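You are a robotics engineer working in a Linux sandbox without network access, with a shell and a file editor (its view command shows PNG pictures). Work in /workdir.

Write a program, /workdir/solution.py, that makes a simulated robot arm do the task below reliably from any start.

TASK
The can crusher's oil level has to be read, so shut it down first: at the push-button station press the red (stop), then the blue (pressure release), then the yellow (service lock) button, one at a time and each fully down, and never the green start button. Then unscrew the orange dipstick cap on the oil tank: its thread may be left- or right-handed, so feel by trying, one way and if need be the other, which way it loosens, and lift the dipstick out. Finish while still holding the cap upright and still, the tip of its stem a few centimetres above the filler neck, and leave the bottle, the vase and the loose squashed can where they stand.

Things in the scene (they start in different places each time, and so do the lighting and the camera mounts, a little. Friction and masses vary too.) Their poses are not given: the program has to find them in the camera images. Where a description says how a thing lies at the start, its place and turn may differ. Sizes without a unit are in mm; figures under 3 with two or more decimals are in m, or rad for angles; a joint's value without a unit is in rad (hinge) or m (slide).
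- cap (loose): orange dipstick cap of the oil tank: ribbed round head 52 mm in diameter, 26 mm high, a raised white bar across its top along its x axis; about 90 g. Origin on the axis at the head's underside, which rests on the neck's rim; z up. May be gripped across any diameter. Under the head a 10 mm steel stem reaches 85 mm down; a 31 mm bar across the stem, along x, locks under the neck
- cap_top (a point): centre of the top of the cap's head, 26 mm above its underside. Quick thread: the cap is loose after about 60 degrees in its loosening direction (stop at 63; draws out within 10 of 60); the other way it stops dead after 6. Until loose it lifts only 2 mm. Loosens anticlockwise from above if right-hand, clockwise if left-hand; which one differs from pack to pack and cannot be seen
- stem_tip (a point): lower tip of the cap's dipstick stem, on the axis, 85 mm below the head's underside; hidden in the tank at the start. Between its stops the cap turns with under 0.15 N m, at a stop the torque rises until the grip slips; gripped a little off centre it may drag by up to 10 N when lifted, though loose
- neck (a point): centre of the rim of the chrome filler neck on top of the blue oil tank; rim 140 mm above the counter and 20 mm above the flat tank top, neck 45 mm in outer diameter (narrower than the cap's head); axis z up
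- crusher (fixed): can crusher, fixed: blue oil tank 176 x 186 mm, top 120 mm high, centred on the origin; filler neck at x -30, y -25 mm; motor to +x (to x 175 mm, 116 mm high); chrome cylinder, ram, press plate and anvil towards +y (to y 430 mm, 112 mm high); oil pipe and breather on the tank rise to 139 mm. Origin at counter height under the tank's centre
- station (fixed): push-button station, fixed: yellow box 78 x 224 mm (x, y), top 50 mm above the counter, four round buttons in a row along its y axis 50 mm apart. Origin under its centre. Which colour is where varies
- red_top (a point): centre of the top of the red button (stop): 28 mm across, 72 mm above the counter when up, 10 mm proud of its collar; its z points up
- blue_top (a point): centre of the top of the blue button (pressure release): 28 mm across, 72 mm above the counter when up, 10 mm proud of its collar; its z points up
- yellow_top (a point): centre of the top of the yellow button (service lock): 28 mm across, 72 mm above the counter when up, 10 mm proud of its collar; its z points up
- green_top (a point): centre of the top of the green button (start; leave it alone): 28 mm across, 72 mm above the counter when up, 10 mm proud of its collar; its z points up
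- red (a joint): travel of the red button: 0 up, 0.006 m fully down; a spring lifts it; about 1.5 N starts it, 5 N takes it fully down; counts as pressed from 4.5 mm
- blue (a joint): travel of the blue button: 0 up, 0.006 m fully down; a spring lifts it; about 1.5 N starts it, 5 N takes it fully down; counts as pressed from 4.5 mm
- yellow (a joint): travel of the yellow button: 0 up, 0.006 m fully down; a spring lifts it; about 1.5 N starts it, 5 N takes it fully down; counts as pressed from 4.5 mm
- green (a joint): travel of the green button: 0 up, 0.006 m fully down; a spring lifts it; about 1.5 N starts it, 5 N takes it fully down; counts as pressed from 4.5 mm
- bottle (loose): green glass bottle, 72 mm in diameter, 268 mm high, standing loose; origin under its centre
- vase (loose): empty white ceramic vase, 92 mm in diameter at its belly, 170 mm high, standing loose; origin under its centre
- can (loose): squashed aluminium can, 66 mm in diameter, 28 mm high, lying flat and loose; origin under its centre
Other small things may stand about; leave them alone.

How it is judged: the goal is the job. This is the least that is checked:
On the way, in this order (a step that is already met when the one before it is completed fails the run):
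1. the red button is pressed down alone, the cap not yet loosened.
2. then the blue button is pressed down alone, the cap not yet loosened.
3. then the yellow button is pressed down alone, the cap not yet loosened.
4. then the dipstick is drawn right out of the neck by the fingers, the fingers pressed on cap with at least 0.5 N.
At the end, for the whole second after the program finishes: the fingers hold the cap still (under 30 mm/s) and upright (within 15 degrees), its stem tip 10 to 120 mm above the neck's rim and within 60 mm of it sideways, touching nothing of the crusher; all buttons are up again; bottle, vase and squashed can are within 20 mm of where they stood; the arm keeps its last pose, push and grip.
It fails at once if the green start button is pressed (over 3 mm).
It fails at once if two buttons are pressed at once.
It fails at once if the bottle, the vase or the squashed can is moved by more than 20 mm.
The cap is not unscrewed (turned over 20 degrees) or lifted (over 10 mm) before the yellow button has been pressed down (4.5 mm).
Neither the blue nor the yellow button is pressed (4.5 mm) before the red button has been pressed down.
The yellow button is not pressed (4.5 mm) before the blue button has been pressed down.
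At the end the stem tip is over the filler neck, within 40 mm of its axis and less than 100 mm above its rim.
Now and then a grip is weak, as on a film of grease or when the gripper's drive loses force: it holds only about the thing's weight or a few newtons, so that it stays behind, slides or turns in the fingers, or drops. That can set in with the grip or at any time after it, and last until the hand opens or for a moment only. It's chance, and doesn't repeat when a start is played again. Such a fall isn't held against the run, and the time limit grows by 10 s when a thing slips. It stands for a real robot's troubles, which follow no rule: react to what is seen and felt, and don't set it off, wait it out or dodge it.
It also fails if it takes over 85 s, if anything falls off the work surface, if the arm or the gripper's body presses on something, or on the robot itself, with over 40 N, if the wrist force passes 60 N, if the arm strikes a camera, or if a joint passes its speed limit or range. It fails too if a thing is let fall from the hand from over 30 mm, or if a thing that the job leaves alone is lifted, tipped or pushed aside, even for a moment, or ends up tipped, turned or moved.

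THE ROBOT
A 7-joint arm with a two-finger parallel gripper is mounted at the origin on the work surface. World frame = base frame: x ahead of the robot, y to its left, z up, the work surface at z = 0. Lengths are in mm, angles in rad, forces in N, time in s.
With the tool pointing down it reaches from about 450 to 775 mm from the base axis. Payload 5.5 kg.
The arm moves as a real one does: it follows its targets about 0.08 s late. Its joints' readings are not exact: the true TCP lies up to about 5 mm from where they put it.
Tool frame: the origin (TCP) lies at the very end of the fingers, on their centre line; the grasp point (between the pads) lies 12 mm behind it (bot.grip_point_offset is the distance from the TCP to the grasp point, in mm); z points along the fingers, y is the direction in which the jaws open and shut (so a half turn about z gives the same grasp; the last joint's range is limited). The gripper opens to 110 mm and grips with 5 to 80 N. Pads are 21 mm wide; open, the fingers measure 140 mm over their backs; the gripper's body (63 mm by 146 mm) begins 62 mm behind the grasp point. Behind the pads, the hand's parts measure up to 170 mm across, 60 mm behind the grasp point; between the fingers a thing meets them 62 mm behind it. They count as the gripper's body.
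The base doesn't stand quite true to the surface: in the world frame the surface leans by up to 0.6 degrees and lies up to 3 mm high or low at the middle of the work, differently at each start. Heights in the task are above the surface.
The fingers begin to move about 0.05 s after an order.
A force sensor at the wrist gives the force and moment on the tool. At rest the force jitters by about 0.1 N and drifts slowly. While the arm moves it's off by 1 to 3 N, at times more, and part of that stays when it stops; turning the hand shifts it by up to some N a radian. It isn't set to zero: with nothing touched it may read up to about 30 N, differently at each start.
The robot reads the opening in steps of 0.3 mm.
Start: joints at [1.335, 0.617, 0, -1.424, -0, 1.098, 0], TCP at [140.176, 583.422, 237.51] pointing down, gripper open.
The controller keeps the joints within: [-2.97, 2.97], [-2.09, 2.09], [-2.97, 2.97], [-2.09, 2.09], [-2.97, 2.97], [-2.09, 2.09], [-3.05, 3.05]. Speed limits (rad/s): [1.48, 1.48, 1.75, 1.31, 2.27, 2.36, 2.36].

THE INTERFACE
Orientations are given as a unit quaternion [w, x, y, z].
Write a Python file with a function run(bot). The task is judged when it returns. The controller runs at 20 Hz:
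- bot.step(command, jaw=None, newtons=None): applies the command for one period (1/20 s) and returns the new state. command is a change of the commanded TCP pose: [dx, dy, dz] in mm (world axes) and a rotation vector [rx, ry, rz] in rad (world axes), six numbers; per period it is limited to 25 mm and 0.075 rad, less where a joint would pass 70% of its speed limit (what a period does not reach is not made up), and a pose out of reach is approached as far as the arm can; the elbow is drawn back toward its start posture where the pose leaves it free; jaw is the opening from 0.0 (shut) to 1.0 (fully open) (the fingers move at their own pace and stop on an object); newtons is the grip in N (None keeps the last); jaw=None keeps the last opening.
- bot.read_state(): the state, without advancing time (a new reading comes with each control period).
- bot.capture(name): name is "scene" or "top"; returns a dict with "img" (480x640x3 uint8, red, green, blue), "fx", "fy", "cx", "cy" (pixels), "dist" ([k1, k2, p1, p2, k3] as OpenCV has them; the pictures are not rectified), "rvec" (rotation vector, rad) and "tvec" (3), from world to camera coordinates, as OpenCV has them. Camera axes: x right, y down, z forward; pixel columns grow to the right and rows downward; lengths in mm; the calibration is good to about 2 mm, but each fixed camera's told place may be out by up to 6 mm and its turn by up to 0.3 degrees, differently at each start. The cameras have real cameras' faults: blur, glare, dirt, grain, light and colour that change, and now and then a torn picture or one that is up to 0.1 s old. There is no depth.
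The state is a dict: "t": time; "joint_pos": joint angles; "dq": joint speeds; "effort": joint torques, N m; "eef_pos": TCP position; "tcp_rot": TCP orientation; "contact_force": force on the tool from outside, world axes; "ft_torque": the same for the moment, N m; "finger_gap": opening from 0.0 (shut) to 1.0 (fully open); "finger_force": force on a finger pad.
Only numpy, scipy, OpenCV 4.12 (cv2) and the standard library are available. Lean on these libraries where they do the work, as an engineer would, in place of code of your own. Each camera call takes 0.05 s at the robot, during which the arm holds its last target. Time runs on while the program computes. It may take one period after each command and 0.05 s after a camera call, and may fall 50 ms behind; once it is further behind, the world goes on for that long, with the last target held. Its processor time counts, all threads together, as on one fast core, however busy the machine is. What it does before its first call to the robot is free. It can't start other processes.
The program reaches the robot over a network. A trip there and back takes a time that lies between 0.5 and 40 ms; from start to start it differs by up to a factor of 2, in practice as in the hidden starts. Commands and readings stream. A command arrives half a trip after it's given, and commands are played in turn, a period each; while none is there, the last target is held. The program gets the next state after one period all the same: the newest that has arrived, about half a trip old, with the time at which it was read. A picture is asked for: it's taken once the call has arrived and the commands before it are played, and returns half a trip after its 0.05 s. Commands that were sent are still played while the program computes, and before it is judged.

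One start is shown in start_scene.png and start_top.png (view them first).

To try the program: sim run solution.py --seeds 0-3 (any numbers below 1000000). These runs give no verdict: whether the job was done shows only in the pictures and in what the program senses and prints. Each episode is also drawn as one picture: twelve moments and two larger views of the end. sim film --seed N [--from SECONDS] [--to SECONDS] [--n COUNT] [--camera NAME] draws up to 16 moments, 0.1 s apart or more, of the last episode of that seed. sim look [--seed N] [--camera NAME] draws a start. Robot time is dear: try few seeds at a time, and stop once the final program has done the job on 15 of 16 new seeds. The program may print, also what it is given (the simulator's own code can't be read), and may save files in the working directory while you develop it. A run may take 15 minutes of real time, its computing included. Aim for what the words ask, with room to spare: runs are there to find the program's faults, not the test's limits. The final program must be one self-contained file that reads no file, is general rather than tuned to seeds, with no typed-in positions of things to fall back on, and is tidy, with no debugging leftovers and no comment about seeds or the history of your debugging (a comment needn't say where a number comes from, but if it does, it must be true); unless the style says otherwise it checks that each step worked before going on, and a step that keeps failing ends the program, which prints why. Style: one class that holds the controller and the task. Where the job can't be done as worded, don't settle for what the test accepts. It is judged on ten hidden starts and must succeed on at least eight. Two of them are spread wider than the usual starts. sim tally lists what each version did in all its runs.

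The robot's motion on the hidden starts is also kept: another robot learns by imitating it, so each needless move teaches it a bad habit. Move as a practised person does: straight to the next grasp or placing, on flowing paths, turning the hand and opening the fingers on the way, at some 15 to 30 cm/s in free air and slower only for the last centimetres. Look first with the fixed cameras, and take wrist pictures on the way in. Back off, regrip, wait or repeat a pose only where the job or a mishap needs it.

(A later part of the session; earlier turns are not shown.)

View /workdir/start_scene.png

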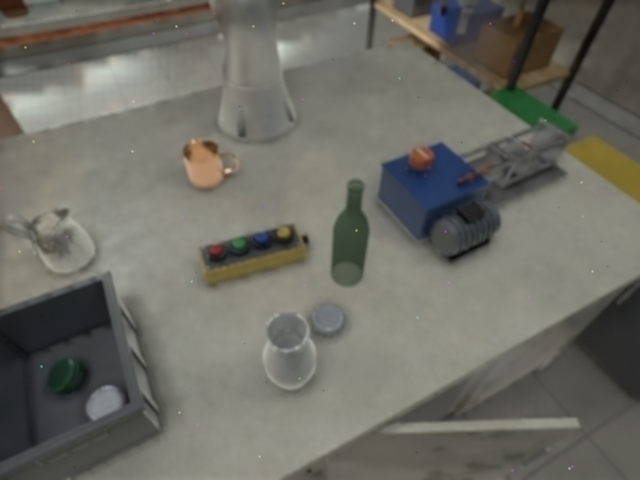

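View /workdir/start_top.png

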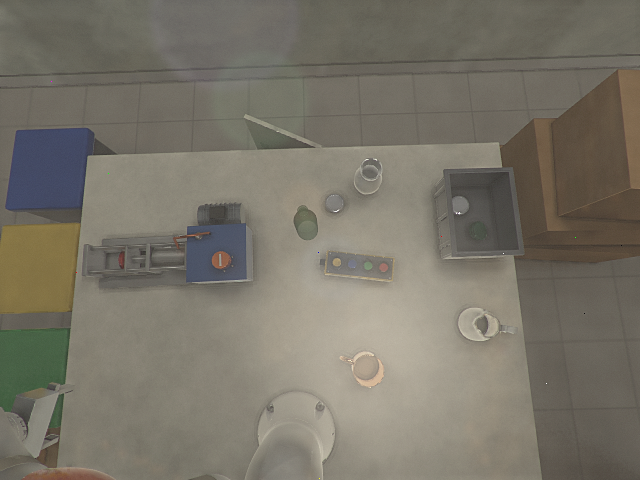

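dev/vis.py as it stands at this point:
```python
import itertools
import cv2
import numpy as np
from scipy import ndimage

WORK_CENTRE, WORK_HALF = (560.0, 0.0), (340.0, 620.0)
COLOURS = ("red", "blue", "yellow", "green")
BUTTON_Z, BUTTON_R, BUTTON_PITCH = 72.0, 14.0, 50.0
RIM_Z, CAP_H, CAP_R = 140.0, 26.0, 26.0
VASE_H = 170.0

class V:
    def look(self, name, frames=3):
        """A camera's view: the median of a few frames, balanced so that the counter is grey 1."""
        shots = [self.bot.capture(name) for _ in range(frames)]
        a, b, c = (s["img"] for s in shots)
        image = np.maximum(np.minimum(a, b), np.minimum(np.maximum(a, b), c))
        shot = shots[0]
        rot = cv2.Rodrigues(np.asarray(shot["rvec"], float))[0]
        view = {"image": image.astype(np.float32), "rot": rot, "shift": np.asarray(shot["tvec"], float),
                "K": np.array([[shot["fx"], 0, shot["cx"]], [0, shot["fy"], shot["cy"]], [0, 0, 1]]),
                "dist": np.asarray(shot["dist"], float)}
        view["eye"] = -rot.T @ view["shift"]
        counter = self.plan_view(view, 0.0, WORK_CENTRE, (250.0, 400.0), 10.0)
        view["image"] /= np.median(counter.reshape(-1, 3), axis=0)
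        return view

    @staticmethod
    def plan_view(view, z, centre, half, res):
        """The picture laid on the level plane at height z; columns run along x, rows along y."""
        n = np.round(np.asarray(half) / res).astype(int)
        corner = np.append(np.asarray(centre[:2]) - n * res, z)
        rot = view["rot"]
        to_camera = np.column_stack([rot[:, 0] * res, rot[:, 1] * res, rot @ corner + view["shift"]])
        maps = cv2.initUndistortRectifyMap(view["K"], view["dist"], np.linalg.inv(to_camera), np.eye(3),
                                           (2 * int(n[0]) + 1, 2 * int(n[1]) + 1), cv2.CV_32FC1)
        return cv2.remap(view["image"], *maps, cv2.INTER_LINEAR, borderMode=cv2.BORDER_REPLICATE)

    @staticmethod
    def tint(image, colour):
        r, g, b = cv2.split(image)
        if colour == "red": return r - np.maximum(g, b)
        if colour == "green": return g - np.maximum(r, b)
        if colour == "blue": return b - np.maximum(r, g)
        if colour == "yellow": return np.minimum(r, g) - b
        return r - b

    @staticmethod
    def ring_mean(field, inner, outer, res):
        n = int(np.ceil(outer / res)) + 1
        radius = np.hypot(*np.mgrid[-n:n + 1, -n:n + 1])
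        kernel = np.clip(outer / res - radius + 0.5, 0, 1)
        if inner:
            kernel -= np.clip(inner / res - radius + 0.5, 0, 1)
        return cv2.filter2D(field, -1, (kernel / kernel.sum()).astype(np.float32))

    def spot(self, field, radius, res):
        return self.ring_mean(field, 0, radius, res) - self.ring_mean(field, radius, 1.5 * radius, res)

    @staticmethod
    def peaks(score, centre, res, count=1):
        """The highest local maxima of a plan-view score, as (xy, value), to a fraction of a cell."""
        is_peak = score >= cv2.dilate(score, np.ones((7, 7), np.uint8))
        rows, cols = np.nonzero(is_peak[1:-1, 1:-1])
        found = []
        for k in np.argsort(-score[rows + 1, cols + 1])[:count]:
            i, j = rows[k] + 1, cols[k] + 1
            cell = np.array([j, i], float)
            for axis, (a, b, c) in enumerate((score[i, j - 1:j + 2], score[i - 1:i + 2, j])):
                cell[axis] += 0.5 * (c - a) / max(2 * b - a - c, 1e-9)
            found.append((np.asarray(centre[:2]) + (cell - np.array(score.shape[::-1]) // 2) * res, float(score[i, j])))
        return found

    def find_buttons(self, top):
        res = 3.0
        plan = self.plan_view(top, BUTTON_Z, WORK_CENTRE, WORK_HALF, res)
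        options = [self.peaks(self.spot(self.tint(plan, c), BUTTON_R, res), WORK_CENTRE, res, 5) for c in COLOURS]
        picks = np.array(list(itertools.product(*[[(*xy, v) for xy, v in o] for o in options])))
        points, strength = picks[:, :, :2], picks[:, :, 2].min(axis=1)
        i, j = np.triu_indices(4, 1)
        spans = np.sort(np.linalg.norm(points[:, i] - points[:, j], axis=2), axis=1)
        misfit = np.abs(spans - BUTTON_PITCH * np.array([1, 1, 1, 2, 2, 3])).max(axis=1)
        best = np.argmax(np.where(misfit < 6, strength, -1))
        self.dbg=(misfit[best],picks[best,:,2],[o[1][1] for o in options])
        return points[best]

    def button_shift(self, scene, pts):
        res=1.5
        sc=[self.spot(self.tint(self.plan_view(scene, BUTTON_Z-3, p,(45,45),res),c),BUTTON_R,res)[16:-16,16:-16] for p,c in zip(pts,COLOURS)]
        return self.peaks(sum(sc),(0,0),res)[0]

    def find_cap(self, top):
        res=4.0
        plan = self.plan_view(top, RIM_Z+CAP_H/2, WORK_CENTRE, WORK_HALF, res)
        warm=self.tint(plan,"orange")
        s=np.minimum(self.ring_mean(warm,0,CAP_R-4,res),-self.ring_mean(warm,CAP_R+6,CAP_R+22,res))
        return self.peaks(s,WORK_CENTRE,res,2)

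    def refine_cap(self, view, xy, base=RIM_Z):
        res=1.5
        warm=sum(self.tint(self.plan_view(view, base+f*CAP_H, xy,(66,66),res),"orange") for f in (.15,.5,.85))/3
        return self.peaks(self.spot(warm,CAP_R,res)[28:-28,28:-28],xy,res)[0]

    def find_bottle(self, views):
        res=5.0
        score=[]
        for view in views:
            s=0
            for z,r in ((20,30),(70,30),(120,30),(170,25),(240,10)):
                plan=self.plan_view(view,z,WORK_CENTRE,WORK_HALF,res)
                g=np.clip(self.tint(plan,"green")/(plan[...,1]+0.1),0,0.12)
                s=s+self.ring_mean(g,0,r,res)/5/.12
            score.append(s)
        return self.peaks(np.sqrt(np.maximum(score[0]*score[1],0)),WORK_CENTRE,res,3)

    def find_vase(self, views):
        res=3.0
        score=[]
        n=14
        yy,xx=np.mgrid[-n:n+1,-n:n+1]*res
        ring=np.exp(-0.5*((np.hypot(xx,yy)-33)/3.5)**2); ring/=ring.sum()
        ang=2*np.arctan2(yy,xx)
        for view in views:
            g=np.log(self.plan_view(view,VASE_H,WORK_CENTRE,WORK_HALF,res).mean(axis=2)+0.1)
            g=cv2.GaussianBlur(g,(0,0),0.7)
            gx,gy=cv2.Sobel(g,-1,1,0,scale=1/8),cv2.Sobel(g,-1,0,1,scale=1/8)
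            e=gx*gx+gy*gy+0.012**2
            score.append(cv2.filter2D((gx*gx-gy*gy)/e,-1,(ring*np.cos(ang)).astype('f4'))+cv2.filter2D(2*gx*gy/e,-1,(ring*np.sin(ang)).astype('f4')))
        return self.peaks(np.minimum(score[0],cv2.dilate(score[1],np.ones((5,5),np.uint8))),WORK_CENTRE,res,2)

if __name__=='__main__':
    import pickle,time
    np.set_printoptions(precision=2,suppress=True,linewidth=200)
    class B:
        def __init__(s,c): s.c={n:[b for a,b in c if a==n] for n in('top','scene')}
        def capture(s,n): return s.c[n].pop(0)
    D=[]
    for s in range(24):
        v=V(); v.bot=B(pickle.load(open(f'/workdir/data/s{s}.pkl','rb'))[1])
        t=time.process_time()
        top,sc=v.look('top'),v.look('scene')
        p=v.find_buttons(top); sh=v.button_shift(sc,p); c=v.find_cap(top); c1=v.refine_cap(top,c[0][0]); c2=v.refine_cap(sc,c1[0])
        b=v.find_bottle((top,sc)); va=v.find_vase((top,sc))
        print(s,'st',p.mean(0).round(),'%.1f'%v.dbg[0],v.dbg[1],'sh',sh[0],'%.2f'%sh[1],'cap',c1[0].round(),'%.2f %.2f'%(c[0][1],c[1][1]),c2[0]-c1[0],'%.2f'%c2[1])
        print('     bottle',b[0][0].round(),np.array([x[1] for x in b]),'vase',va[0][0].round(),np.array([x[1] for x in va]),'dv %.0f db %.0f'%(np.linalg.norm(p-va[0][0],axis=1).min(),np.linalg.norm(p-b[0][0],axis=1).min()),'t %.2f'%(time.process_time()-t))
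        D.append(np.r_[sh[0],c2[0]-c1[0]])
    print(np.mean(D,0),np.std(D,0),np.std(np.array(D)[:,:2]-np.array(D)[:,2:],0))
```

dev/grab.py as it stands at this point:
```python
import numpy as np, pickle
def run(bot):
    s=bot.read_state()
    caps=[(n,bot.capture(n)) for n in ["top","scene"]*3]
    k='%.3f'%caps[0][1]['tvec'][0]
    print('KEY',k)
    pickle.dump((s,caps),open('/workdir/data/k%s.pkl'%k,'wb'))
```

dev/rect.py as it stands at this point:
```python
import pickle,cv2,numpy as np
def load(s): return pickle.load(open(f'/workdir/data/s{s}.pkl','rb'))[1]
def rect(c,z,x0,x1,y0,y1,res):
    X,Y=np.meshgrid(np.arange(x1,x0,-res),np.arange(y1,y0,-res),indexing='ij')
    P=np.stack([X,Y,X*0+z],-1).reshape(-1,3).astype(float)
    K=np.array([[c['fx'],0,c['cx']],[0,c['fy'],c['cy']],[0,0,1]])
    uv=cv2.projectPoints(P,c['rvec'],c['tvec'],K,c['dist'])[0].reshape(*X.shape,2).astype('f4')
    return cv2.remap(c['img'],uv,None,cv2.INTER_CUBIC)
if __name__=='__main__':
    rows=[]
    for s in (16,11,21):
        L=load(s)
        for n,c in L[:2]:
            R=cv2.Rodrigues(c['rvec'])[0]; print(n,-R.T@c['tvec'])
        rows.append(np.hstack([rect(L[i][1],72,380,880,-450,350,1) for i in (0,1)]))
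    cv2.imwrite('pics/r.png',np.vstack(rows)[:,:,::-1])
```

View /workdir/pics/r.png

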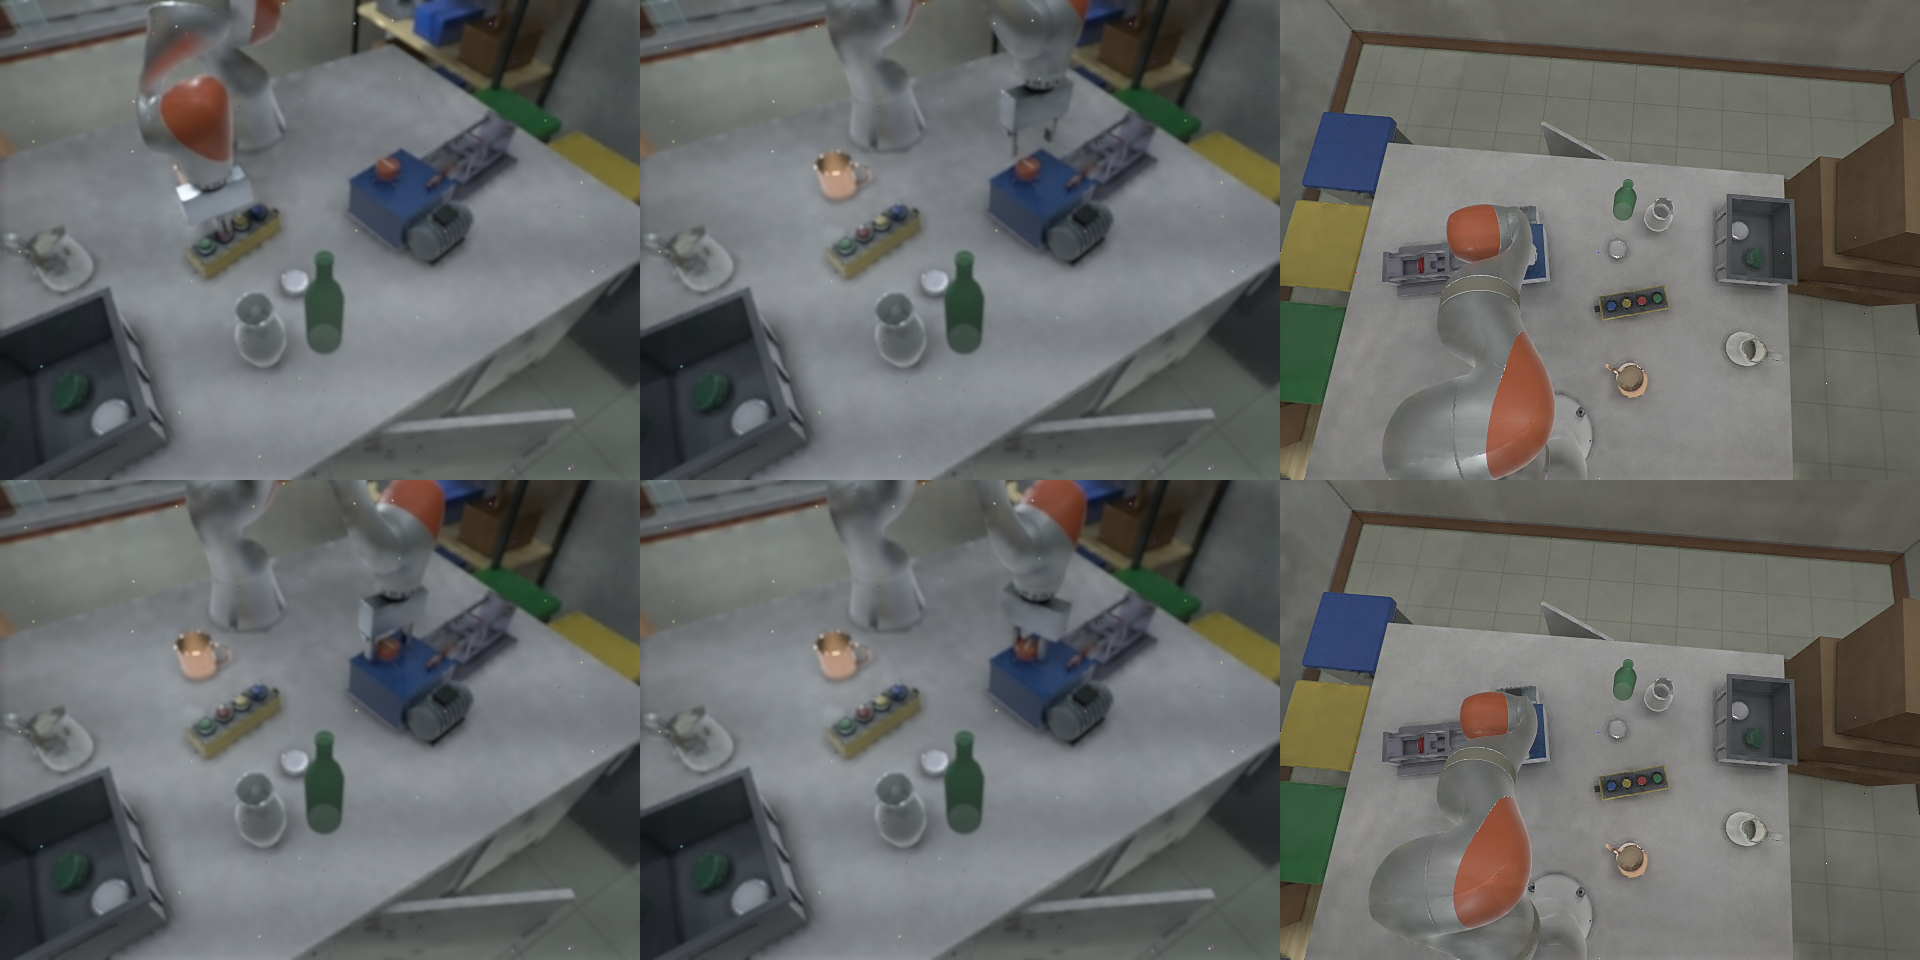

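```bash
cd /workdir; cat > solution.py <<'E'
"""Shut the can crusher down (red, blue, yellow), then unscrew and lift out its dipstick.

Lengths are in mm, angles in rad, forces in N, moments in N m. "Yaw" is the direction, seen
from above, in which the jaws open; the fingers point down throughout.
"""
import itertools

import cv2
import numpy as np
from scipy.interpolate import BSpline
from scipy.spatial.transform import Rotation

# The things
COLOURS = ("red", "blue", "yellow", "green")
PRESS_ORDER = ("red", "blue", "yellow")
BUTTON_Z, BUTTON_R, BUTTON_PITCH, BUTTON_TRAVEL = 72.0, 14.0, 50.0, 6.0
BUTTON_START_N, BUTTON_FULL_N = 1.5, 5.0
RIM_Z, CAP_H, CAP_R, STEM = 140.0, 26.0, 26.0, 85.0
TANK_R = 170.0                                  # from the neck to the tank's farthest corner
LOOSE_STOP, DEAD_STOP = np.radians(63), np.radians(6)
BOTTLE_SHAPE = ((36.0, 210.0), (16.0, 268.0))   # (radius, height) of upright cylinders
VASE_SHAPE = ((46.0, 120.0), (37.0, 170.0))
VASE_H, VASE_RIM_R = 170.0, 33.0
WORK_CENTRE, WORK_HALF = (560.0, 0.0), (360.0, 620.0)   # the part of the counter that is searched

# The robot
DT = 0.05
JAW_SPAN = 110.0
JOINT_SPEEDS = np.array([1.48, 1.48, 1.75, 1.31, 2.27, 2.36, 2.36])
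MIN_REACH, WRIST_TO_TCP = 420.0, 284.0
HAND_SHAPE = ((0.0, 12.0, 58.0),                # (height above the TCP, half width, half length)
              (60.0, 33.0, 85.0),
              (158.0, 70.0, 70.0))
UP = np.array([0.0, 0.0, 1.0])

# Motion and feel
SPEED, RADIAL_SPEED, ACCEL = 280.0, 160.0, 800.0
CLEARANCE = 30.0
HEIGHT_DOUBT = 12.0                             # of a button's top, until one has been touched
TOUCH_SPEED, CREEP_SPEED = 20.0, 2.4
BOTTOM_N, BUMP_N, JAM_N = 8.0, 20.0, 15.0
LIGHT_GRIP, FIRM_GRIP = 5.0, 20.0
CAP_JAW = 86.0 / JAW_SPAN
GIVE = np.array([0.022, 0.022, 0.005])          # mm per N and period
FEEL_RATE, SEARCH_RATE, TURN_RATE = 0.3, 0.5, 1.0
STOP_MOMENT = 0.3
TIP_HEIGHT = 40.0


class Failed(Exception):
    """A step could not be done; the program ends."""


class Slipped(Exception):
    """The cap did not follow the fingers; it has to be gripped anew."""


class DipstickRobot:
    """Vision, motion and force control of the arm, and the task itself."""

    def __init__(self, bot):
        self.bot = bot
        self.state = bot.read_state()
        self.pos = np.array(self.state["eef_pos"], float)       # commanded pose
        self.rot = Rotation.from_quat(np.roll(self.state["tcp_rot"], -1))
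        self.yaw = self.heading(self.rot.apply([0, 1, 0]))
        self.saturated = False          # the controller may have cut a command short
        self.zero_force = np.zeros(3)
        self.zero_moment = 0.0
        self.buttons = {}               # colour -> xy
        self.obstacles = []             # (xy, radius, height)
        self.neck = None                # xy, as best known
        self.neck_in_scene = None       # xy, as the scene camera alone places it
        self.seat_z = RIM_Z             # TCP height for gripping the seated cap
        self.cap_offset = np.zeros(2)   # from the TCP to the axis of the gripped cap

    # ------------------------------------------------------------------ the task

    def run(self):
        try:
            self.survey()
            self.shut_down()
            self.reach_cap()
            self.take_dipstick()
        except Failed as reason:
            print(f"Stopped: {reason}")
        else:
            print("Done: crusher shut down, dipstick held above the neck.")

    def shut_down(self):
        """Press the three buttons in turn with the shut fingers."""
        spots = [self.buttons[colour] for colour in PRESS_ORDER]
        row = self.heading(spots[1] - spots[0])
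        yaw = self.clear_yaw(spots, BUTTON_Z - BUTTON_TRAVEL, row)
        top = None
        for colour, xy in zip(PRESS_ORDER, spots):
            if top is None:
                path = self.plan(np.append(xy, BUTTON_Z + HEIGHT_DOUBT), yaw, rise=0.0)
            else:
                path = self.hop(np.append(xy, top + 4.0))
            self.follow(path, yaw, jaw=0.0, end_speed=TOUCH_SPEED)
            top = self.press(colour)
        self.seat_z = RIM_Z + 0.7 * (top - BUTTON_Z)    # most of the height error holds at the tank too

    def reach_cap(self):
        """Bring the open fingers down around the cap."""
        yaw = self.clear_yaw([self.neck], self.seat_z, self.heading(self.neck) + np.pi / 2,
                             sweep=LOOSE_STOP)
        goal = np.append(self.neck, self.seat_z)
        arch = self.plan(goal + (CAP_H + 12.0) * UP, yaw, rise=60.0)
        self.follow(np.vstack([self.pos, arch, goal]), yaw, jaw=CAP_JAW, gentle=CAP_H + 10.0)

    def take_dipstick(self):
        """Feel which way the cap loosens, turn it to that stop and draw it out."""
        home_yaw = self.yaw
        way = 1.0                   # anticlockwise first: most threads are right-handed
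        untouched = True            # the cap still stands as it was found
        span = LOOSE_STOP           # turn expected before the stop, None if unknown
        must_turn = True
        self.grip_cap()
        for _ in range(10):
            lifting = False
            try:
                if must_turn:
                    turned = self.turn_to_stop(way, span, untouched)
                    dead_stop = untouched and turned < 0.4 * LOOSE_STOP
                    untouched = False
                    if dead_stop:
                        way, span = -way, DEAD_STOP + LOOSE_STOP
                        continue
                lifting = True
                if self.draw_out():
                    return
                print("The cap is still locked; turning it again.")
                way, span = (-way, DEAD_STOP + LOOSE_STOP) if must_turn else (way, None)
                must_turn = True
            except Slipped as reason:
                print(f"Slip: {reason}; gripping anew.")
                self.regrip(self.yaw if lifting else home_yaw)
                untouched, span, must_turn = False, None, not lifting
        raise Failed("the dipstick would not come out")

    # ------------------------------------------------------------------ buttons

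    def press(self, colour):
        """Push the button under the fingers to its stop and let it up; returns its top's height."""
        for _ in range(2):
            top, bottom = self.push_down()
            sprung = top - bottom > 0.75 * BUTTON_TRAVEL
            if sprung:
                return top
            print(f"The {colour} button gave only {top - bottom:.1f} mm.")
            self.follow([self.pos, np.append(self.pos[:2], top + 8.0)])
            self.settle()
        raise Failed(f"the {colour} button does not go down")

    def push_down(self):
        """Descend until a hard stop; returns the heights of the first touch and of the stop.

        The arm is far too stiff to meet the stop at speed, so the first touch on the spring
        is used to foresee the stop, and the last fraction of a millimetre is crept.
        """
        spring = (BUTTON_FULL_N - BUTTON_START_N) / BUTTON_TRAVEL
        idle = [self.state["contact_force"][2]]
        free_z, top = self.state["eef_pos"][2], None
        while self.pos[2] > BUTTON_Z - BUTTON_TRAVEL - HEIGHT_DOUBT:
            room = np.inf if top is None else self.pos[2] - (top - BUTTON_TRAVEL)
            self.step(self.pos - np.clip(room, CREEP_SPEED * DT, TOUCH_SPEED * DT) * UP)
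            z, raw = self.state["eef_pos"][2], self.state["contact_force"][2]
            on_wrist = raw - np.median(idle[-5:])
            on_pads = 2 * self.state["finger_force"]
            if top is None:
                if on_pads > 0.4:
                    top = free_z
                elif on_wrist > 3.0:
                    top = z + min((on_wrist - BUTTON_START_N) / spring, BUTTON_TRAVEL / 2)
                else:
                    free_z = z
                    idle.append(raw)
            if max(on_wrist, on_pads) > BOTTOM_N:
                return top, z
        raise Failed("no button was felt under the fingers")

    # ------------------------------------------------------------------ the cap

    def grip_cap(self):
        """Shut the jaws lightly, let the cap draw the hand to its middle, then grip firmly."""
        self.tare()
        self.cap_offset = np.zeros(2)
        for count in range(40):
            across = np.array([np.cos(self.yaw), np.sin(self.yaw), 0.0])
            push = self.force() @ across
            slack = self.gap() - 2 * CAP_R
            shift = self.give()
            if slack > 1.0 and abs(push) > 4.0:
                shift += np.sign(push) * min(0.2 * slack, 1.5) * across
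            self.step(self.pos + shift, jaw=0.0, newtons=LIGHT_GRIP)
            if count > 3 and self.gap() < 2 * CAP_R + 1.0 and abs(self.force() @ across) < 6.0:
                break
        for _ in range(2):
            self.step(self.pos + self.give(), newtons=FIRM_GRIP)
        if abs(self.gap() - 2 * CAP_R) > 6.0:
            raise Failed(f"the jaws shut to {self.gap():.0f} mm, not on the cap's head")

    def check_grip(self):
        if self.gap() < 2 * CAP_R - 7.0:
            raise Slipped("the cap left the fingers")
        if self.state["finger_force"] < 0.4 * FIRM_GRIP:
            raise Slipped("the grip lost its force")

    def turn_to_stop(self, way, span, wary):
        """Turn the cap about its own axis until a stop is felt; returns the angle turned.

        It turns slowly where a stop is due: near span and, if wary, at the outset.
        """
        start, rate = self.yaw, 0.0
        while (turned := abs(self.yaw - start)) < DEAD_STOP + LOOSE_STOP + np.radians(14):
            if span is None:
                wanted = SEARCH_RATE
            elif wary and turned < DEAD_STOP + np.radians(6):
                wanted = FEEL_RATE
            else:
                wanted = np.clip(5.0 * (span - turned), FEEL_RATE, TURN_RATE)
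            rate = min(wanted, rate + 0.2)
            self.turn_by(way * rate * DT)
            self.check_grip()
            if -way * self.cap_moment() > STOP_MOMENT:
                turned = abs(self.yaw - start)
                for _ in range(3):
                    self.turn_by(-way * np.radians(1.7))
                return turned
        raise Slipped("no stop was felt, so the fingers turned on the cap")

    def turn_by(self, angle):
        """One period of turning; sideways forces both move the hand and correct the axis."""
        shift = self.give()
        axis = self.pos[:2] + self.cap_offset + shift[:2]
        offset = self.cap_offset + 2.5 * np.sign(angle) * np.array([-shift[1], shift[0]])
        axis += offset - self.cap_offset
        self.cap_offset = Rotation.from_rotvec(angle * UP).apply(np.append(offset, 0.0))[:2]
        self.step(np.append(axis - self.cap_offset, self.pos[2] + shift[2]), self.yaw + angle)

    def draw_out(self):
        """Lift the cap until its tip is above the neck; returns False if it is still locked."""
        self.neck = self.pos[:2] + self.cap_offset
        start, goal, speed = self.pos[2], self.seat_z + STEM + TIP_HEIGHT, 0.0
        while (left := goal - self.pos[2]) > 0.01:
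            limit = 10.0 if self.pos[2] - start < 4.5 else 160.0
            speed = min(limit, speed + 0.6 * ACCEL * DT, np.sqrt(ACCEL * left))
            in_neck = self.pos[2] < self.seat_z + STEM
            sideways = self.give() * [1, 1, 0] * in_neck
            self.step(self.pos + sideways + min(speed * DT, left) * UP)
            self.check_grip()
            if -self.force()[2] > JAM_N:
                self.step(self.pos - 1.5 * UP)
                self.put_down(start)
                self.step(newtons=FIRM_GRIP)
                self.settle()
                return False
        self.settle()
        sunk = self.pos[2] - self.seat_z - self.cap_rise(self.pos[2] - self.seat_z)
        self.step()
        self.check_grip()
        if sunk > 1e3:
            raise Slipped(f"the cap hangs {sunk:.0f} mm low in the fingers")
        return True

    def put_down(self, z):
        """Lower the held cap, gripped so lightly that it slides rather than jams."""
        speed = 0.0
        while (left := self.pos[2] - z) > 0.01 and self.force()[2] < JAM_N:
            speed = min(120.0, speed + ACCEL * DT, np.sqrt(0.5 * ACCEL * left))
            sideways = self.give() * [1, 1, 0]
            self.step(self.pos + sideways - min(speed * DT, left) * UP, newtons=2 * LIGHT_GRIP)
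            if self.gap() < 3.0:
                return

    def regrip(self, yaw):
        """Leave the cap in the neck, open the hand and take the cap again."""
        if self.pos[2] < self.seat_z + 2.0:
            self.neck = self.pos[:2] + self.cap_offset
        if self.gap() > 3.0:
            self.put_down(self.seat_z)
        for _ in range(5):
            self.step(jaw=CAP_JAW, newtons=FIRM_GRIP)
        rise = 0.0
        if self.pos[2] > self.seat_z + 5.0:
            rise = self.cap_rise(0.0)
            rise *= rise > 8.0
        self.follow([self.pos, np.append(self.neck, self.seat_z + rise)], yaw, gentle=CAP_H + 10.0)
        self.grip_cap()

    # ------------------------------------------------------------------ arm control and feel

    @staticmethod
    def heading(vector):
        return np.arctan2(vector[1], vector[0])

    def step(self, pos=None, yaw=None, jaw=None, newtons=None):
        """Command a pose for one period. Inside its least reach the hand leans to get there."""
        pos = self.pos if pos is None else np.array(pos, float)
        yaw = self.yaw if yaw is None else yaw
        radius = np.hypot(*pos[:2])
        lean = max(0.0, MIN_REACH - radius) / WRIST_TO_TCP
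        rot = (Rotation.from_rotvec(lean * np.cross(UP, pos) / radius)
               * Rotation.from_euler("xz", [np.pi, yaw + np.pi / 2]))
        command = np.concatenate([pos - self.pos, (rot * self.rot.inv()).as_rotvec()])
        self.state = self.bot.step(command, jaw, newtons)
        self.pos, self.yaw, self.rot = pos, yaw, rot
        self.saturated |= bool(np.any(np.abs(self.state["dq"]) > 0.66 * JOINT_SPEEDS))

    def settle(self, periods=3):
        for _ in range(periods):
            self.step()

    def tare(self):
        """Zero the wrist sensor; the hand must be free."""
        readings = []
        for _ in range(3):
            self.step()
            readings.append([*self.state["contact_force"], self.state["ft_torque"][2]])
        zero = np.median(readings, axis=0)
        self.zero_force, self.zero_moment = zero[:3], zero[3]

    def force(self):
        return self.state["contact_force"] - self.zero_force

    def gap(self):
        return self.state["finger_gap"] * JAW_SPAN

    def cap_moment(self):
        """The moment on the hand about the cap's axis."""
        force, (x, y) = self.force(), self.cap_offset
        return self.state["ft_torque"][2] - self.zero_moment - (x * force[1] - y * force[0]) / 1000

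    def give(self):
        """One period's yielding to the outside force, ignoring what may be sensor error."""
        force = self.force()
        return GIVE * (force - np.clip(force, -1.0, 1.0))

    def follow(self, path, yaw=None, jaw=None, end_speed=0.0, gentle=0.0):
        """Run along a polyline in free air, turning the hand and working the jaws on the way.

        The last `gentle` mm are taken slowly.
        """
        path = np.asarray(path, float)
        yaw0, jaw0 = self.yaw, self.state["finger_gap"]
        yaw = yaw0 if yaw is None else yaw
        points = self.schedule(path, end_speed, gentle, least_time=abs(yaw - yaw0) / 0.8)
        idle = self.state["contact_force"]
        self.saturated = False
        for k, point in enumerate(points, 1):
            blend = np.sin(np.pi / 2 * min(1.0, k / (0.85 * len(points)))) ** 2
            opening = None if jaw is None else jaw0 + (jaw - jaw0) * min(1.0, 1.5 * blend)
            self.step(point, yaw0 + (yaw - yaw0) * blend, opening)
            if k <= 5:
                idle = self.state["contact_force"]      # the hand may start out in contact
            elif np.linalg.norm(self.state["contact_force"] - idle) > BUMP_N:
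                self.step(points[k - 5])
                raise Failed("the hand ran into something")
        if self.saturated:
            self.settle(5)
            self.pos = np.array(self.state["eef_pos"], float)
            for point in self.schedule(np.array([self.pos, path[-1]]), end_speed, np.inf, 0.0):
                self.step(point)

    @staticmethod
    def schedule(path, end_speed, gentle, least_time):
        """The position along a polyline at each period, within the speed and acceleration limits."""
        along = np.append(0.0, np.cumsum(np.linalg.norm(np.diff(path, axis=0), axis=1)))
        along += 1e-6 * np.arange(len(along))
        s, ds = np.linspace(0.0, along[-1], int(along[-1] / 2) + 5, retstep=True)
        points = np.column_stack([np.interp(s, along, column) for column in path.T])
        curvature = np.linalg.norm(np.gradient(np.gradient(points, ds, axis=0), ds, axis=0), axis=1)
        radial = np.abs(np.gradient(np.hypot(points[:, 0], points[:, 1]), ds))
        limit = np.minimum(np.sqrt(ACCEL / (curvature + 1e-9)), RADIAL_SPEED / (radial + 1e-9))
        limit = np.minimum(limit, np.where(s[-1] - s < gentle, 70.0, SPEED))
        limit[0], limit[-1] = 0.0, end_speed
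        gain = 2 * ACCEL * s
        from_start = gain + np.minimum.accumulate(limit ** 2 - gain)
        to_end = np.minimum.accumulate((limit ** 2 + gain)[::-1])[::-1] - gain
        speed = np.sqrt(np.maximum(np.minimum(from_start, to_end), 0.0))
        times = np.append(0.0, np.cumsum(2 * ds / (speed[1:] + speed[:-1])))
        ticks = np.linspace(0.0, times[-1], int(np.ceil(max(times[-1], least_time) / DT)) + 1)[1:]
        return np.column_stack([np.interp(ticks, times, column) for column in points.T])

    # ------------------------------------------------------------------ planning

    def crowding(self, points, yaws):
        """A cost for how far the hand, at these poses, comes within CLEARANCE of the obstacles."""
        cos, sin, cost = np.cos(yaws), np.sin(yaws), 0.0
        for xy, radius, height in self.obstacles:
            dx, dy = (xy - points[:, :2]).T
            along, across = np.abs(dx * cos + dy * sin), np.abs(dy * cos - dx * sin)
            nearest = np.inf
            for above, half_width, half_length in HAND_SHAPE:
                beside = np.hypot(np.maximum(along - half_length, 0), np.maximum(across - half_width, 0))
                nearest = min(nearest, np.maximum(beside - radius, points[:, 2] + above - height).min())
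            cost += max(0.0, CLEARANCE - nearest) ** 2
        return cost

    def clear_yaw(self, spots, z, wanted, sweep=0.0):
        """The yaw closest to the wanted one that keeps the hand clear at all the spots."""
        easy = self.heading(np.mean(spots, axis=0)) + np.pi / 2     # last joint at mid range
        wanted = easy + (wanted - easy + np.pi / 2) % np.pi - np.pi / 2
        turns = np.tile(np.linspace(-sweep, sweep, 7), len(spots))
        points = np.repeat([np.append(xy, z) for xy in spots], 7, axis=0)
        return min(wanted + np.radians(np.arange(-60, 61, 10)),
                   key=lambda yaw: self.crowding(points, yaw + turns) + 60 * abs(yaw - wanted))

    def plan(self, goal, yaw, rise):
        """The shortest clear arch around the base to the goal, coming down on it from above.

        With a rise, it first goes straight up off the button.
        """
        start = self.pos + (BUTTON_TRAVEL + 2.0) * UP * (rise > 0)
        a, b = (np.array([np.hypot(*p[:2]), self.heading(p), p[2]]) for p in (start, goal))
        u = np.linspace(0.0, 1.0, 200)
        basis = BSpline([0, 0, 0, 0, 1 / 3, 2 / 3, 1, 1, 1, 1], np.eye(6), 3)(u)
        best_cost, best = np.inf, None
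        for bulge, cruise, steep in itertools.product((0, -50, -100, 50), (190, 215, 240, 280, 330), (0, 1)):
            first, second = a + (b - a) * 0.3, a + (b - a) * 0.75
            for middle in (first, second):
                middle[0], middle[2] = max(middle[0] + bulge, MIN_REACH), cruise
            leave = a + (cruise - a[2] if steep else rise) * UP if rise else (a + first) / 2
            arrive = b + max(25.0, (cruise - b[2]) * (1.0 if steep else 0.6)) * UP
            radius, angle, z = (basis @ [a, leave, first, second, arrive, b]).T
            path = np.column_stack([radius * np.cos(angle), radius * np.sin(angle), z])
            cost = (np.linalg.norm(np.diff(path, axis=0), axis=1).sum()
                    + self.crowding(path[::3], self.yaw + (yaw - self.yaw) * u[::3]))
            if cost < best_cost:
                best_cost, best = cost, path
        return best

    def hop(self, goal):
        """A low arch from the pressed button to just above the next one."""
        start = self.pos + (BUTTON_TRAVEL + 2.0) * UP
        arch = BSpline([0] * 4 + [1] * 4, [start, start + 24 * UP, goal + 22 * UP, goal], 3)
        return np.vstack([self.pos, arch(np.linspace(0.0, 1.0, 100))])

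    # ------------------------------------------------------------------ vision

    def survey(self):
        """Find the buttons, the cap and the tall things with the two fixed cameras."""
        for _ in range(3):
            top, scene = self.look("top"), self.look("scene")
            buttons, cap = self.find_buttons(top), self.find_cap(top)
            if buttons is not None and cap is not None:
                break
        else:
            raise Failed(f"the {'buttons' if buttons is None else 'cap'} could not be found")

        shift, contrast = self.match_buttons(scene, buttons)
        middle = buttons.mean(axis=0)
        if contrast > 0.25:
            buttons = buttons + self.fuse(top, middle, scene, middle + shift, BUTTON_Z) - middle
        self.buttons = dict(zip(COLOURS, buttons))

        cap, _ = self.match_cap(top, cap, RIM_Z, 20.0)
        self.neck_in_scene, contrast = self.match_cap(scene, cap, RIM_Z, 26.0)
        self.neck = cap
        if contrast > 0.18:
            self.neck = self.fuse(top, cap, scene, self.neck_in_scene, RIM_Z + CAP_H / 2)

        bottle = self.find_bottle((top, scene))
        self.obstacles = [(self.neck, TANK_R, RIM_Z), (self.neck, CAP_R, RIM_Z + CAP_H + 5.0)]
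        self.obstacles += [(bottle, *part) for part in BOTTLE_SHAPE]
        for vase in self.find_vase(top, scene, bottle):
            self.obstacles += [(vase, *part) for part in VASE_SHAPE]

    def look(self, name):
        """A camera's view: the median of three pictures, scaled so that the counter is grey 1."""
        shots = [self.bot.capture(name) for _ in range(3)]
        a, b, c = (shot["img"] for shot in shots)
        shot = shots[0]
        view = {"image": np.clip(c, np.minimum(a, b), np.maximum(a, b)).astype(np.float32),
                "matrix": np.array([[shot["fx"], 0, shot["cx"]], [0, shot["fy"], shot["cy"]], [0, 0, 1]]),
                "dist": np.asarray(shot["dist"], float),
                "rot": cv2.Rodrigues(np.asarray(shot["rvec"], float))[0],
                "shift": np.asarray(shot["tvec"], float)}
        view["eye"] = -view["rot"].T @ view["shift"]
        counter = self.plan_view(view, 0.0, WORK_CENTRE, (250.0, 400.0), 10.0)
        view["image"] /= np.maximum(np.median(counter.reshape(-1, 3), axis=0), 1.0)
        return view

    @staticmethod
    def plan_view(view, z, centre, half, cell):
        """The picture laid on the level plane at height z; columns run along x, rows along y."""
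        n = np.round(np.asarray(half) / cell).astype(int)
        corner = np.append(np.asarray(centre) - n * cell, z)
        rot = view["rot"]
        to_camera = np.column_stack([rot[:, 0] * cell, rot[:, 1] * cell, rot @ corner + view["shift"]])
        maps = cv2.initUndistortRectifyMap(view["matrix"], view["dist"], np.linalg.inv(to_camera),
                                           np.eye(3), (2 * n + 1).tolist(), cv2.CV_32FC1)
        return cv2.remap(view["image"], *maps, cv2.INTER_LINEAR, borderMode=cv2.BORDER_REPLICATE)

    @staticmethod
    def tint(image, colour):
        """How strongly each pixel shows a colour; white glare cancels out."""
        r, g, b = cv2.split(image)
        if colour == "orange":
            return r - b
        if colour == "yellow":
            return np.minimum(r, g) - b
        own, others = {"red": (r, (g, b)), "green": (g, (r, b)), "blue": (b, (r, g))}[colour]
        return own - np.maximum(*others)

    @staticmethod
    def ring_mean(field, inner, outer, cell):
        """The field's mean over a ring (a disc if inner is 0) around each cell."""
        n = int(np.ceil(outer / cell)) + 1
        radius = np.hypot(*np.mgrid[-n:n + 1, -n:n + 1])
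        kernel = np.clip(outer / cell - radius + 0.5, 0, 1)
        if inner:
            kernel -= np.clip(inner / cell - radius + 0.5, 0, 1)
        return cv2.filter2D(field, -1, (kernel / kernel.sum()).astype(np.float32))

    def disc_contrast(self, field, radius, cell):
        return self.ring_mean(field, 0, radius, cell) - self.ring_mean(field, radius, 1.5 * radius, cell)

    @staticmethod
    def peaks(score, centre, cell, count=1):
        """The highest local maxima of a plan-view score as rows (x, y, value), finer than a cell."""
        is_peak = score >= cv2.dilate(score, np.ones((7, 7), np.uint8))
        cells = np.argwhere(is_peak[1:-1, 1:-1]) + 1
        found = []
        for i, j in cells[np.argsort(-score[tuple(cells.T)])[:count]]:
            fine = [0.5 * (c - a) / max(2 * b - a - c, 1e-9)
                    for a, b, c in (score[i, j - 1:j + 2], score[i - 1:i + 2, j])]
            from_middle = np.array([j, i]) + fine - np.array(score.shape[::-1]) // 2
            found.append([*(centre + from_middle * cell), score[i, j]])
        return np.array(found or [[*centre, 0.0]])

    def find_buttons(self, view):
        """The clearest row of four discs, one of each colour, as xy in the order of COLOURS."""
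        cell = 3.0
        plan = self.plan_view(view, BUTTON_Z, WORK_CENTRE, WORK_HALF, cell)
        options = [self.peaks(self.disc_contrast(self.tint(plan, colour), BUTTON_R, cell), WORK_CENTRE, cell, 6)
                   for colour in COLOURS]
        rows = np.array(list(itertools.product(*options)))
        i, j = np.triu_indices(4, 1)
        spans = np.sort(np.linalg.norm(rows[:, i, :2] - rows[:, j, :2], axis=2), axis=1)
        misfit = np.abs(spans - BUTTON_PITCH * np.array([1, 1, 1, 2, 2, 3])).max(axis=1)
        clarity = np.where(misfit < 6.0, rows[:, :, 2].min(axis=1), 0.0)
        return rows[clarity.argmax(), :, :2] if clarity.max() > 0.03 else None

    def match_buttons(self, view, buttons):
        """How far a second view puts the whole row from where it is thought, and its contrast."""
        cell, border = 1.5, 15
        score = sum(self.disc_contrast(
            self.tint(self.plan_view(view, BUTTON_Z - 3.0, xy, (45.0, 45.0), cell), colour), BUTTON_R, cell)
            for colour, xy in zip(COLOURS, buttons))
        *shift, contrast = self.peaks(score[border:-border, border:-border], (0.0, 0.0), cell)[0]
        return np.array(shift), contrast

    def find_cap(self, view):
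        """Roughly, the orange disc with blue all round it."""
        cell = 4.0
        orange = self.tint(self.plan_view(view, RIM_Z + CAP_H / 2, WORK_CENTRE, WORK_HALF, cell), "orange")
        score = np.minimum(self.ring_mean(orange, 0, CAP_R - 4, cell),
                           -self.ring_mean(orange, CAP_R + 6, CAP_R + 22, cell))
        *xy, contrast = self.peaks(score, WORK_CENTRE, cell)[0]
        return np.array(xy) if contrast > 0.05 else None

    def match_cap(self, view, xy, z, reach):
        """The axis and contrast of the cap's head, sought within reach of xy, its underside at z."""
        cell, border = 1.5, 28
        half = (reach + border * cell,) * 2
        orange = np.mean([self.tint(self.plan_view(view, z + part * CAP_H, xy, half, cell), "orange")
                          for part in (0.15, 0.5, 0.85)], axis=0)
        score = self.disc_contrast(orange, CAP_R, cell)[border:-border, border:-border]
        *found, contrast = self.peaks(score, xy, cell)[0]
        return np.array(found), contrast

    def cap_rise(self, expected):
        """How high above its seat the scene camera sees the cap."""
        view = self.look("scene")
        z = RIM_Z + expected
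        xy, contrast = self.match_cap(view, self.neck_in_scene, z, 70.0)
        away = self.neck_in_scene - view["eye"][:2]
        rise = expected + (xy - self.neck_in_scene) @ away / (away @ away) * (view["eye"][2] - z)
        print("RISE", expected, rise, contrast, xy - self.neck_in_scene)
        return rise

    def find_bottle(self, views):
        """The place where all views show green at every height of a standing bottle."""
        cell, score = 5.0, 1.0
        for view in views:
            green = 0.0
            for z, radius in ((20, 30), (70, 30), (120, 30), (170, 25), (240, 10)):
                plan = self.plan_view(view, z, WORK_CENTRE, WORK_HALF, cell)
                share = np.clip(self.tint(plan, "green") / (plan[..., 1] + 0.1), 0.0, 0.12)
                green = green + self.ring_mean(share, 0, radius, cell)
            score = score * green
        return self.peaks(score, WORK_CENTRE, cell)[0, :2]

    def find_vase(self, top, scene, bottle):
        """The likely places of the vase: both views show its rim as a circle at its height."""
        cell = 3.0
        y, x = np.mgrid[-14:15, -14:15] * cell
        ring = np.exp(-0.5 * ((np.hypot(x, y) - VASE_RIM_R) / 3.5) ** 2)
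        ring, angle = ring / ring.sum(), 2 * np.arctan2(y, x)
        roundness = []
        for view in (top, scene):
            grey = np.log(self.plan_view(view, VASE_H, WORK_CENTRE, WORK_HALF, cell).mean(axis=2) + 0.1)
            gx, gy = (cv2.Sobel(cv2.GaussianBlur(grey, (0, 0), 0.7), -1, *order) for order in ((1, 0), (0, 1)))
            energy = gx * gx + gy * gy + 0.01
            roundness.append(cv2.filter2D((gx * gx - gy * gy) / energy, -1, ring * np.cos(angle))
                             + cv2.filter2D(2 * gx * gy / energy, -1, ring * np.sin(angle)))
        score = np.minimum(roundness[0], cv2.dilate(roundness[1], np.ones((5, 5), np.uint8)))
        found = self.peaks(score, WORK_CENTRE, cell, 6)
        found = found[np.linalg.norm(found[:, :2] - bottle, axis=1) > 70.0]
        return found[found[:, 2] > 0.9 * found[:, 2].max(initial=0.0), :2]

    @staticmethod
    def fuse(top, top_xy, scene, scene_xy, z):
        """The xy that best fits both cameras' lines of sight and the known height."""
        normal, target = np.outer(UP, UP) / 2.5 ** 2, z * UP / 2.5 ** 2
        for view, xy, doubt in ((top, top_xy, 3.5), (scene, scene_xy, 4.5)):
            point = np.append(xy, z)
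            ray = (point - view["eye"]) / np.linalg.norm(point - view["eye"])
            weight = (np.eye(3) - np.outer(ray, ray)) / doubt ** 2
            normal, target = normal + weight, target + weight @ point
        return np.linalg.solve(normal, target)[:2]


def run(bot):
    DipstickRobot(bot).run()
E
cat > dev/tail.py <<'E'

import pickle, sys
class _Tap:
    def __init__(s,bot): s.b=bot; s.log=[]; s.pics=[]; s.r=None
    def read_state(s): return s.b.read_state()
    def capture(s,n):
        c=s.b.capture(n); s.pics.append((n,len(s.log),c)); return c
    def step(s,c,jaw=None,n=None):
        st=s.b.step(c,jaw,n); f=sys._getframe(2); names=[]
        while f and f.f_code.co_name!='run': names.append(f.f_code.co_name); f=f.f_back
        s.log.append(dict(st,cmd=s.r.pos+c[:3],yaw=s.r.yaw,tag='<'.join(names[:2]),off=s.r.cap_offset.copy(),zero=s.r.zero_force.copy(),zm=s.r.zero_moment)); return st
def run(bot):
    t=_Tap(bot); r=(globals().get('Faulty') or DipstickRobot)(t); t.r=r
    try: r.run()
    finally:
        t.pics.append(('scene',-1,bot.capture('scene')))
        k='%.3f'%t.pics[0][2]['tvec'][0]; print('KEY',k)
        pickle.dump((t.log,t.pics,{a:b for a,b in r.__dict__.items() if a not in('bot','rot') and not callable(b)}),open('/workdir/data/k%s.pkl'%k,'wb'))
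E
cat > dev/go.sh <<'E'
#!/bin/bash
cd /workdir; cat solution.py $2 dev/tail.py > dev/logged.py; sim run dev/logged.py --seeds $1 > dev/o.txt
awk '/^seed/{s=$2; sub(":","",s)} /KEY/{system("mv data/k"$2".pkl data/r"s".pkl")}' dev/o.txt; grep -v KEY dev/o.txt | sed 's/(forces smoothed.*limit)//'
E
chmod +x dev/go.sh
cat > dev/show.py <<'E'
import pickle,numpy as np,sys
np.set_printoptions(precision=1,suppress=True,linewidth=200,floatmode='fixed')
log,pics,d=pickle.load(open(f'data/r{sys.argv[1]}.pkl','rb'))
a,b=(float(x) for x in sys.argv[2:4]); ev=int(sys.argv[4]) if len(sys.argv)>4 else 5
for i,s in enumerate(log):
    if not a<=s['t']<=b or (s['tag'].startswith('follow') and i%ev): continue
    print('%.2f'%s['t'],s['tag'][:14],s['cmd'],'%.1f'%s['eef_pos'][2],'%.0f'%np.degrees(s['yaw']),s['contact_force']-s['zero'],'%.2f'%(s['ft_torque'][2]-s['zm']),'%.1f %.1f'%(s['finger_gap']*110,s['finger_force']),s['off'] if s['off'].any() else '')
E
cat > dev/off.py <<'E'
import sys,pickle,time,numpy as np
sys.path.insert(0,'/workdir'); import solution as S
np.set_printoptions(precision=0,suppress=True,linewidth=200)
class B:
    def __init__(s,d): s.st=d[0]; s.c={n:[b for a,b in d[1] if a==n] for n in('top','scene')}
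    def capture(s,n): return s.c[n].pop(0)
    def read_state(s): return s.st
for s in range(24):
    r=S.DipstickRobot(B(pickle.load(open(f'/workdir/data/s{s}.pkl','rb')))); t=time.process_time(); r.survey(); t1=time.process_time()
    sp=[r.buttons[c] for c in S.PRESS_ORDER]; yaw=r.clear_yaw(sp,66,r.heading(sp[1]-sp[0])); p=r.plan(np.append(sp[0],84),yaw,0); t2=time.process_time()
    n=len(r.schedule(p,20,0,0)); c1=r.crowding(p,np.linspace(r.yaw,yaw,200))
    r.pos=np.append(sp[2],66); r.yaw=yaw; y2=r.clear_yaw([r.neck],140,r.heading(r.neck)+np.pi/2,1.1); q=r.plan(np.append(r.neck,178),y2,60)
    print(s,r.neck,[o[0] for o in r.obstacles[2::2]],'yaw %.0f %.0f'%(np.degrees(yaw),np.degrees(y2)),n*.05,'%.0f %.0f'%(c1,r.crowding(q,np.linspace(yaw,y2,200))),p[::40,2],q[::40,2],'%.2f %.3f'%(t1-t,t2-t1))
E
python3 dev/off.py
```

```text
0 [489. -18.] [array([ 771., -193.]), array([ 708., -413.])] yaw 73 88 4.6000000000000005 0 532 [238. 223. 216. 208. 176.] [ 74. 152. 183. 192. 196.] 0.12 0.010
1 [455.  48.] [array([ 765., -219.]), array([ 843., -417.])] yaw 99 96 4.25 0 529 [238. 223. 216. 208. 176.] [ 74. 152. 183. 192. 196.] 0.11 0.010
2 [468. 181.] [array([886., -68.]), array([ 689., -369.])] yaw 85 111 3.5500000000000003 0 529 [238. 223. 216. 208. 176.] [ 74. 171. 227. 237. 222.] 0.11 0.010
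3 [466.  41.] [array([ 719., -176.]), array([ 747., -402.])] yaw 93 95 4.8500000000000005 0 529 [238. 223. 216. 208. 176.] [ 74. 152. 183. 192. 196.] 0.11 0.010
4 [520. 145.] [array([ 747., -159.]), array([ 714., -281.])] yaw 104 106 3.8000000000000003 9 529 [238. 206. 193. 184. 159.] [ 74. 152. 183. 192. 196.] 0.11 0.010
5 [524. 237.] [array([ 793., -107.]), array([ 673., -329.])] yaw 91 114 3.5 0 529 [238. 206. 193. 184. 159.] [ 74. 152. 183. 192. 196.] 0.11 0.010
6 [539. 123.] [array([ 719., -235.]), array([ 652., -329.])] yaw 107 103 4.7 10 529 [238. 223. 216. 215. 206.] [ 74. 152. 183. 192. 196.] 0.11 0.010
7 [443. 223.] [array([ 698., -146.]), array([ 717., -346.])] yaw 80 117 4.0 0 529 [238. 223. 216. 208. 176.] [ 74. 152. 183. 192. 196.] 0.11 0.010
8 [391. 179.] [array([ 766., -115.]), array([ 733., -327.])] yaw 88 115 4.2 0 529 [238. 223. 216. 208. 176.] [ 74. 152. 183. 192. 196.] 0.11 0.010
9 [502. 106.] [array([ 752., -149.]), array([ 637., -289.]), array([ 651., -291.])] yaw 81 102 4.0 0 529 [238. 223. 216. 208. 176.] [ 74. 152. 183. 192. 196.] 0.11 0.013
10 [647. 125.] [array([ 748., -130.]), array([ 772., -277.])] yaw 80 101 4.3 0 529 [238. 206. 193. 184. 159.] [ 74. 152. 183. 192. 196.] 0.11 0.010
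11 [492.  49.] [array([ 768., -157.]), array([ 703., -360.])] yaw 107 96 4.3500000000000005 0 532 [238. 223. 216. 208. 176.] [ 74. 152. 183. 192. 196.] 0.10 0.010
12 [504. 198.] [array([ 791., -150.]), array([ 675., -307.])] yaw 95 111 4.25 0 529 [238. 223. 216. 208. 176.] [ 74. 152. 183. 192. 196.] 0.11 0.010
13 [619.  78.] [array([ 795., -111.]), array([ 761., -340.])] yaw 88 97 4.4 0 529 [238. 223. 216. 208. 176.] [ 74. 152. 183. 192. 196.] 0.11 0.010
14 [492. 210.] [array([857., -28.]), array([ 694., -329.])] yaw 81 113 3.35 0 529 [238. 223. 216. 208. 176.] [ 74. 152. 183. 192. 196.] 0.10 0.010
15 [510. 157.] [array([872., -93.]), array([ 735., -202.])] yaw 90 107 4.05 0 529 [238. 223. 216. 208. 176.] [ 74. 152. 183. 192. 196.] 0.11 0.011
16 [480. 143.] [array([644., -26.]), array([ 679., -334.])] yaw 45 107 3.6 0 547 [238. 223. 216. 215. 206.] [ 74. 152. 183. 192. 196.] 0.11 0.010
17 [560.  46.] [array([ 765., -171.]), array([ 655., -342.])] yaw 78 95 4.55 0 529 [238. 223. 216. 208. 176.] [ 74. 152. 183. 192. 196.] 0.11 0.010
18 [469.  66.] [array([ 799., -157.]), array([ 735., -386.])] yaw 77 98 4.65 0 529 [238. 223. 216. 208. 176.] [ 74. 152. 183. 192. 196.] 0.11 0.010
19 [508.  79.] [array([ 725., -166.]), array([ 670., -381.])] yaw 75 99 4.3 0 529 [238. 223. 216. 208. 176.] [ 74. 152. 183. 192. 196.] 0.11 0.010
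20 [596. 177.] [array([ 749., -162.]), array([ 698., -364.])] yaw 103 107 3.95 1 529 [238. 206. 193. 184. 159.] [ 74. 152. 183. 192. 196.] 0.11 0.010
21 [567.  72.] [array([ 740., -227.]), array([ 729., -355.])] yaw 87 97 4.3 0 555 [238. 223. 216. 208. 176.] [ 74. 152. 183. 192. 196.] 0.11 0.010
22 [619.  19.] [array([ 792., -210.]), array([ 708., -328.])] yaw 146 92 4.05 22 529 [238. 239. 240. 232. 194.] [ 74. 152. 183. 192. 196.] 0.11 0.010
23 [577. 156.] [array([ 804., -132.]), array([ 721., -328.])] yaw 91 105 3.8000000000000003 0 529 [238. 223. 216. 208. 176.] [ 74. 152. 183. 192. 196.] 0.11 0.010
```

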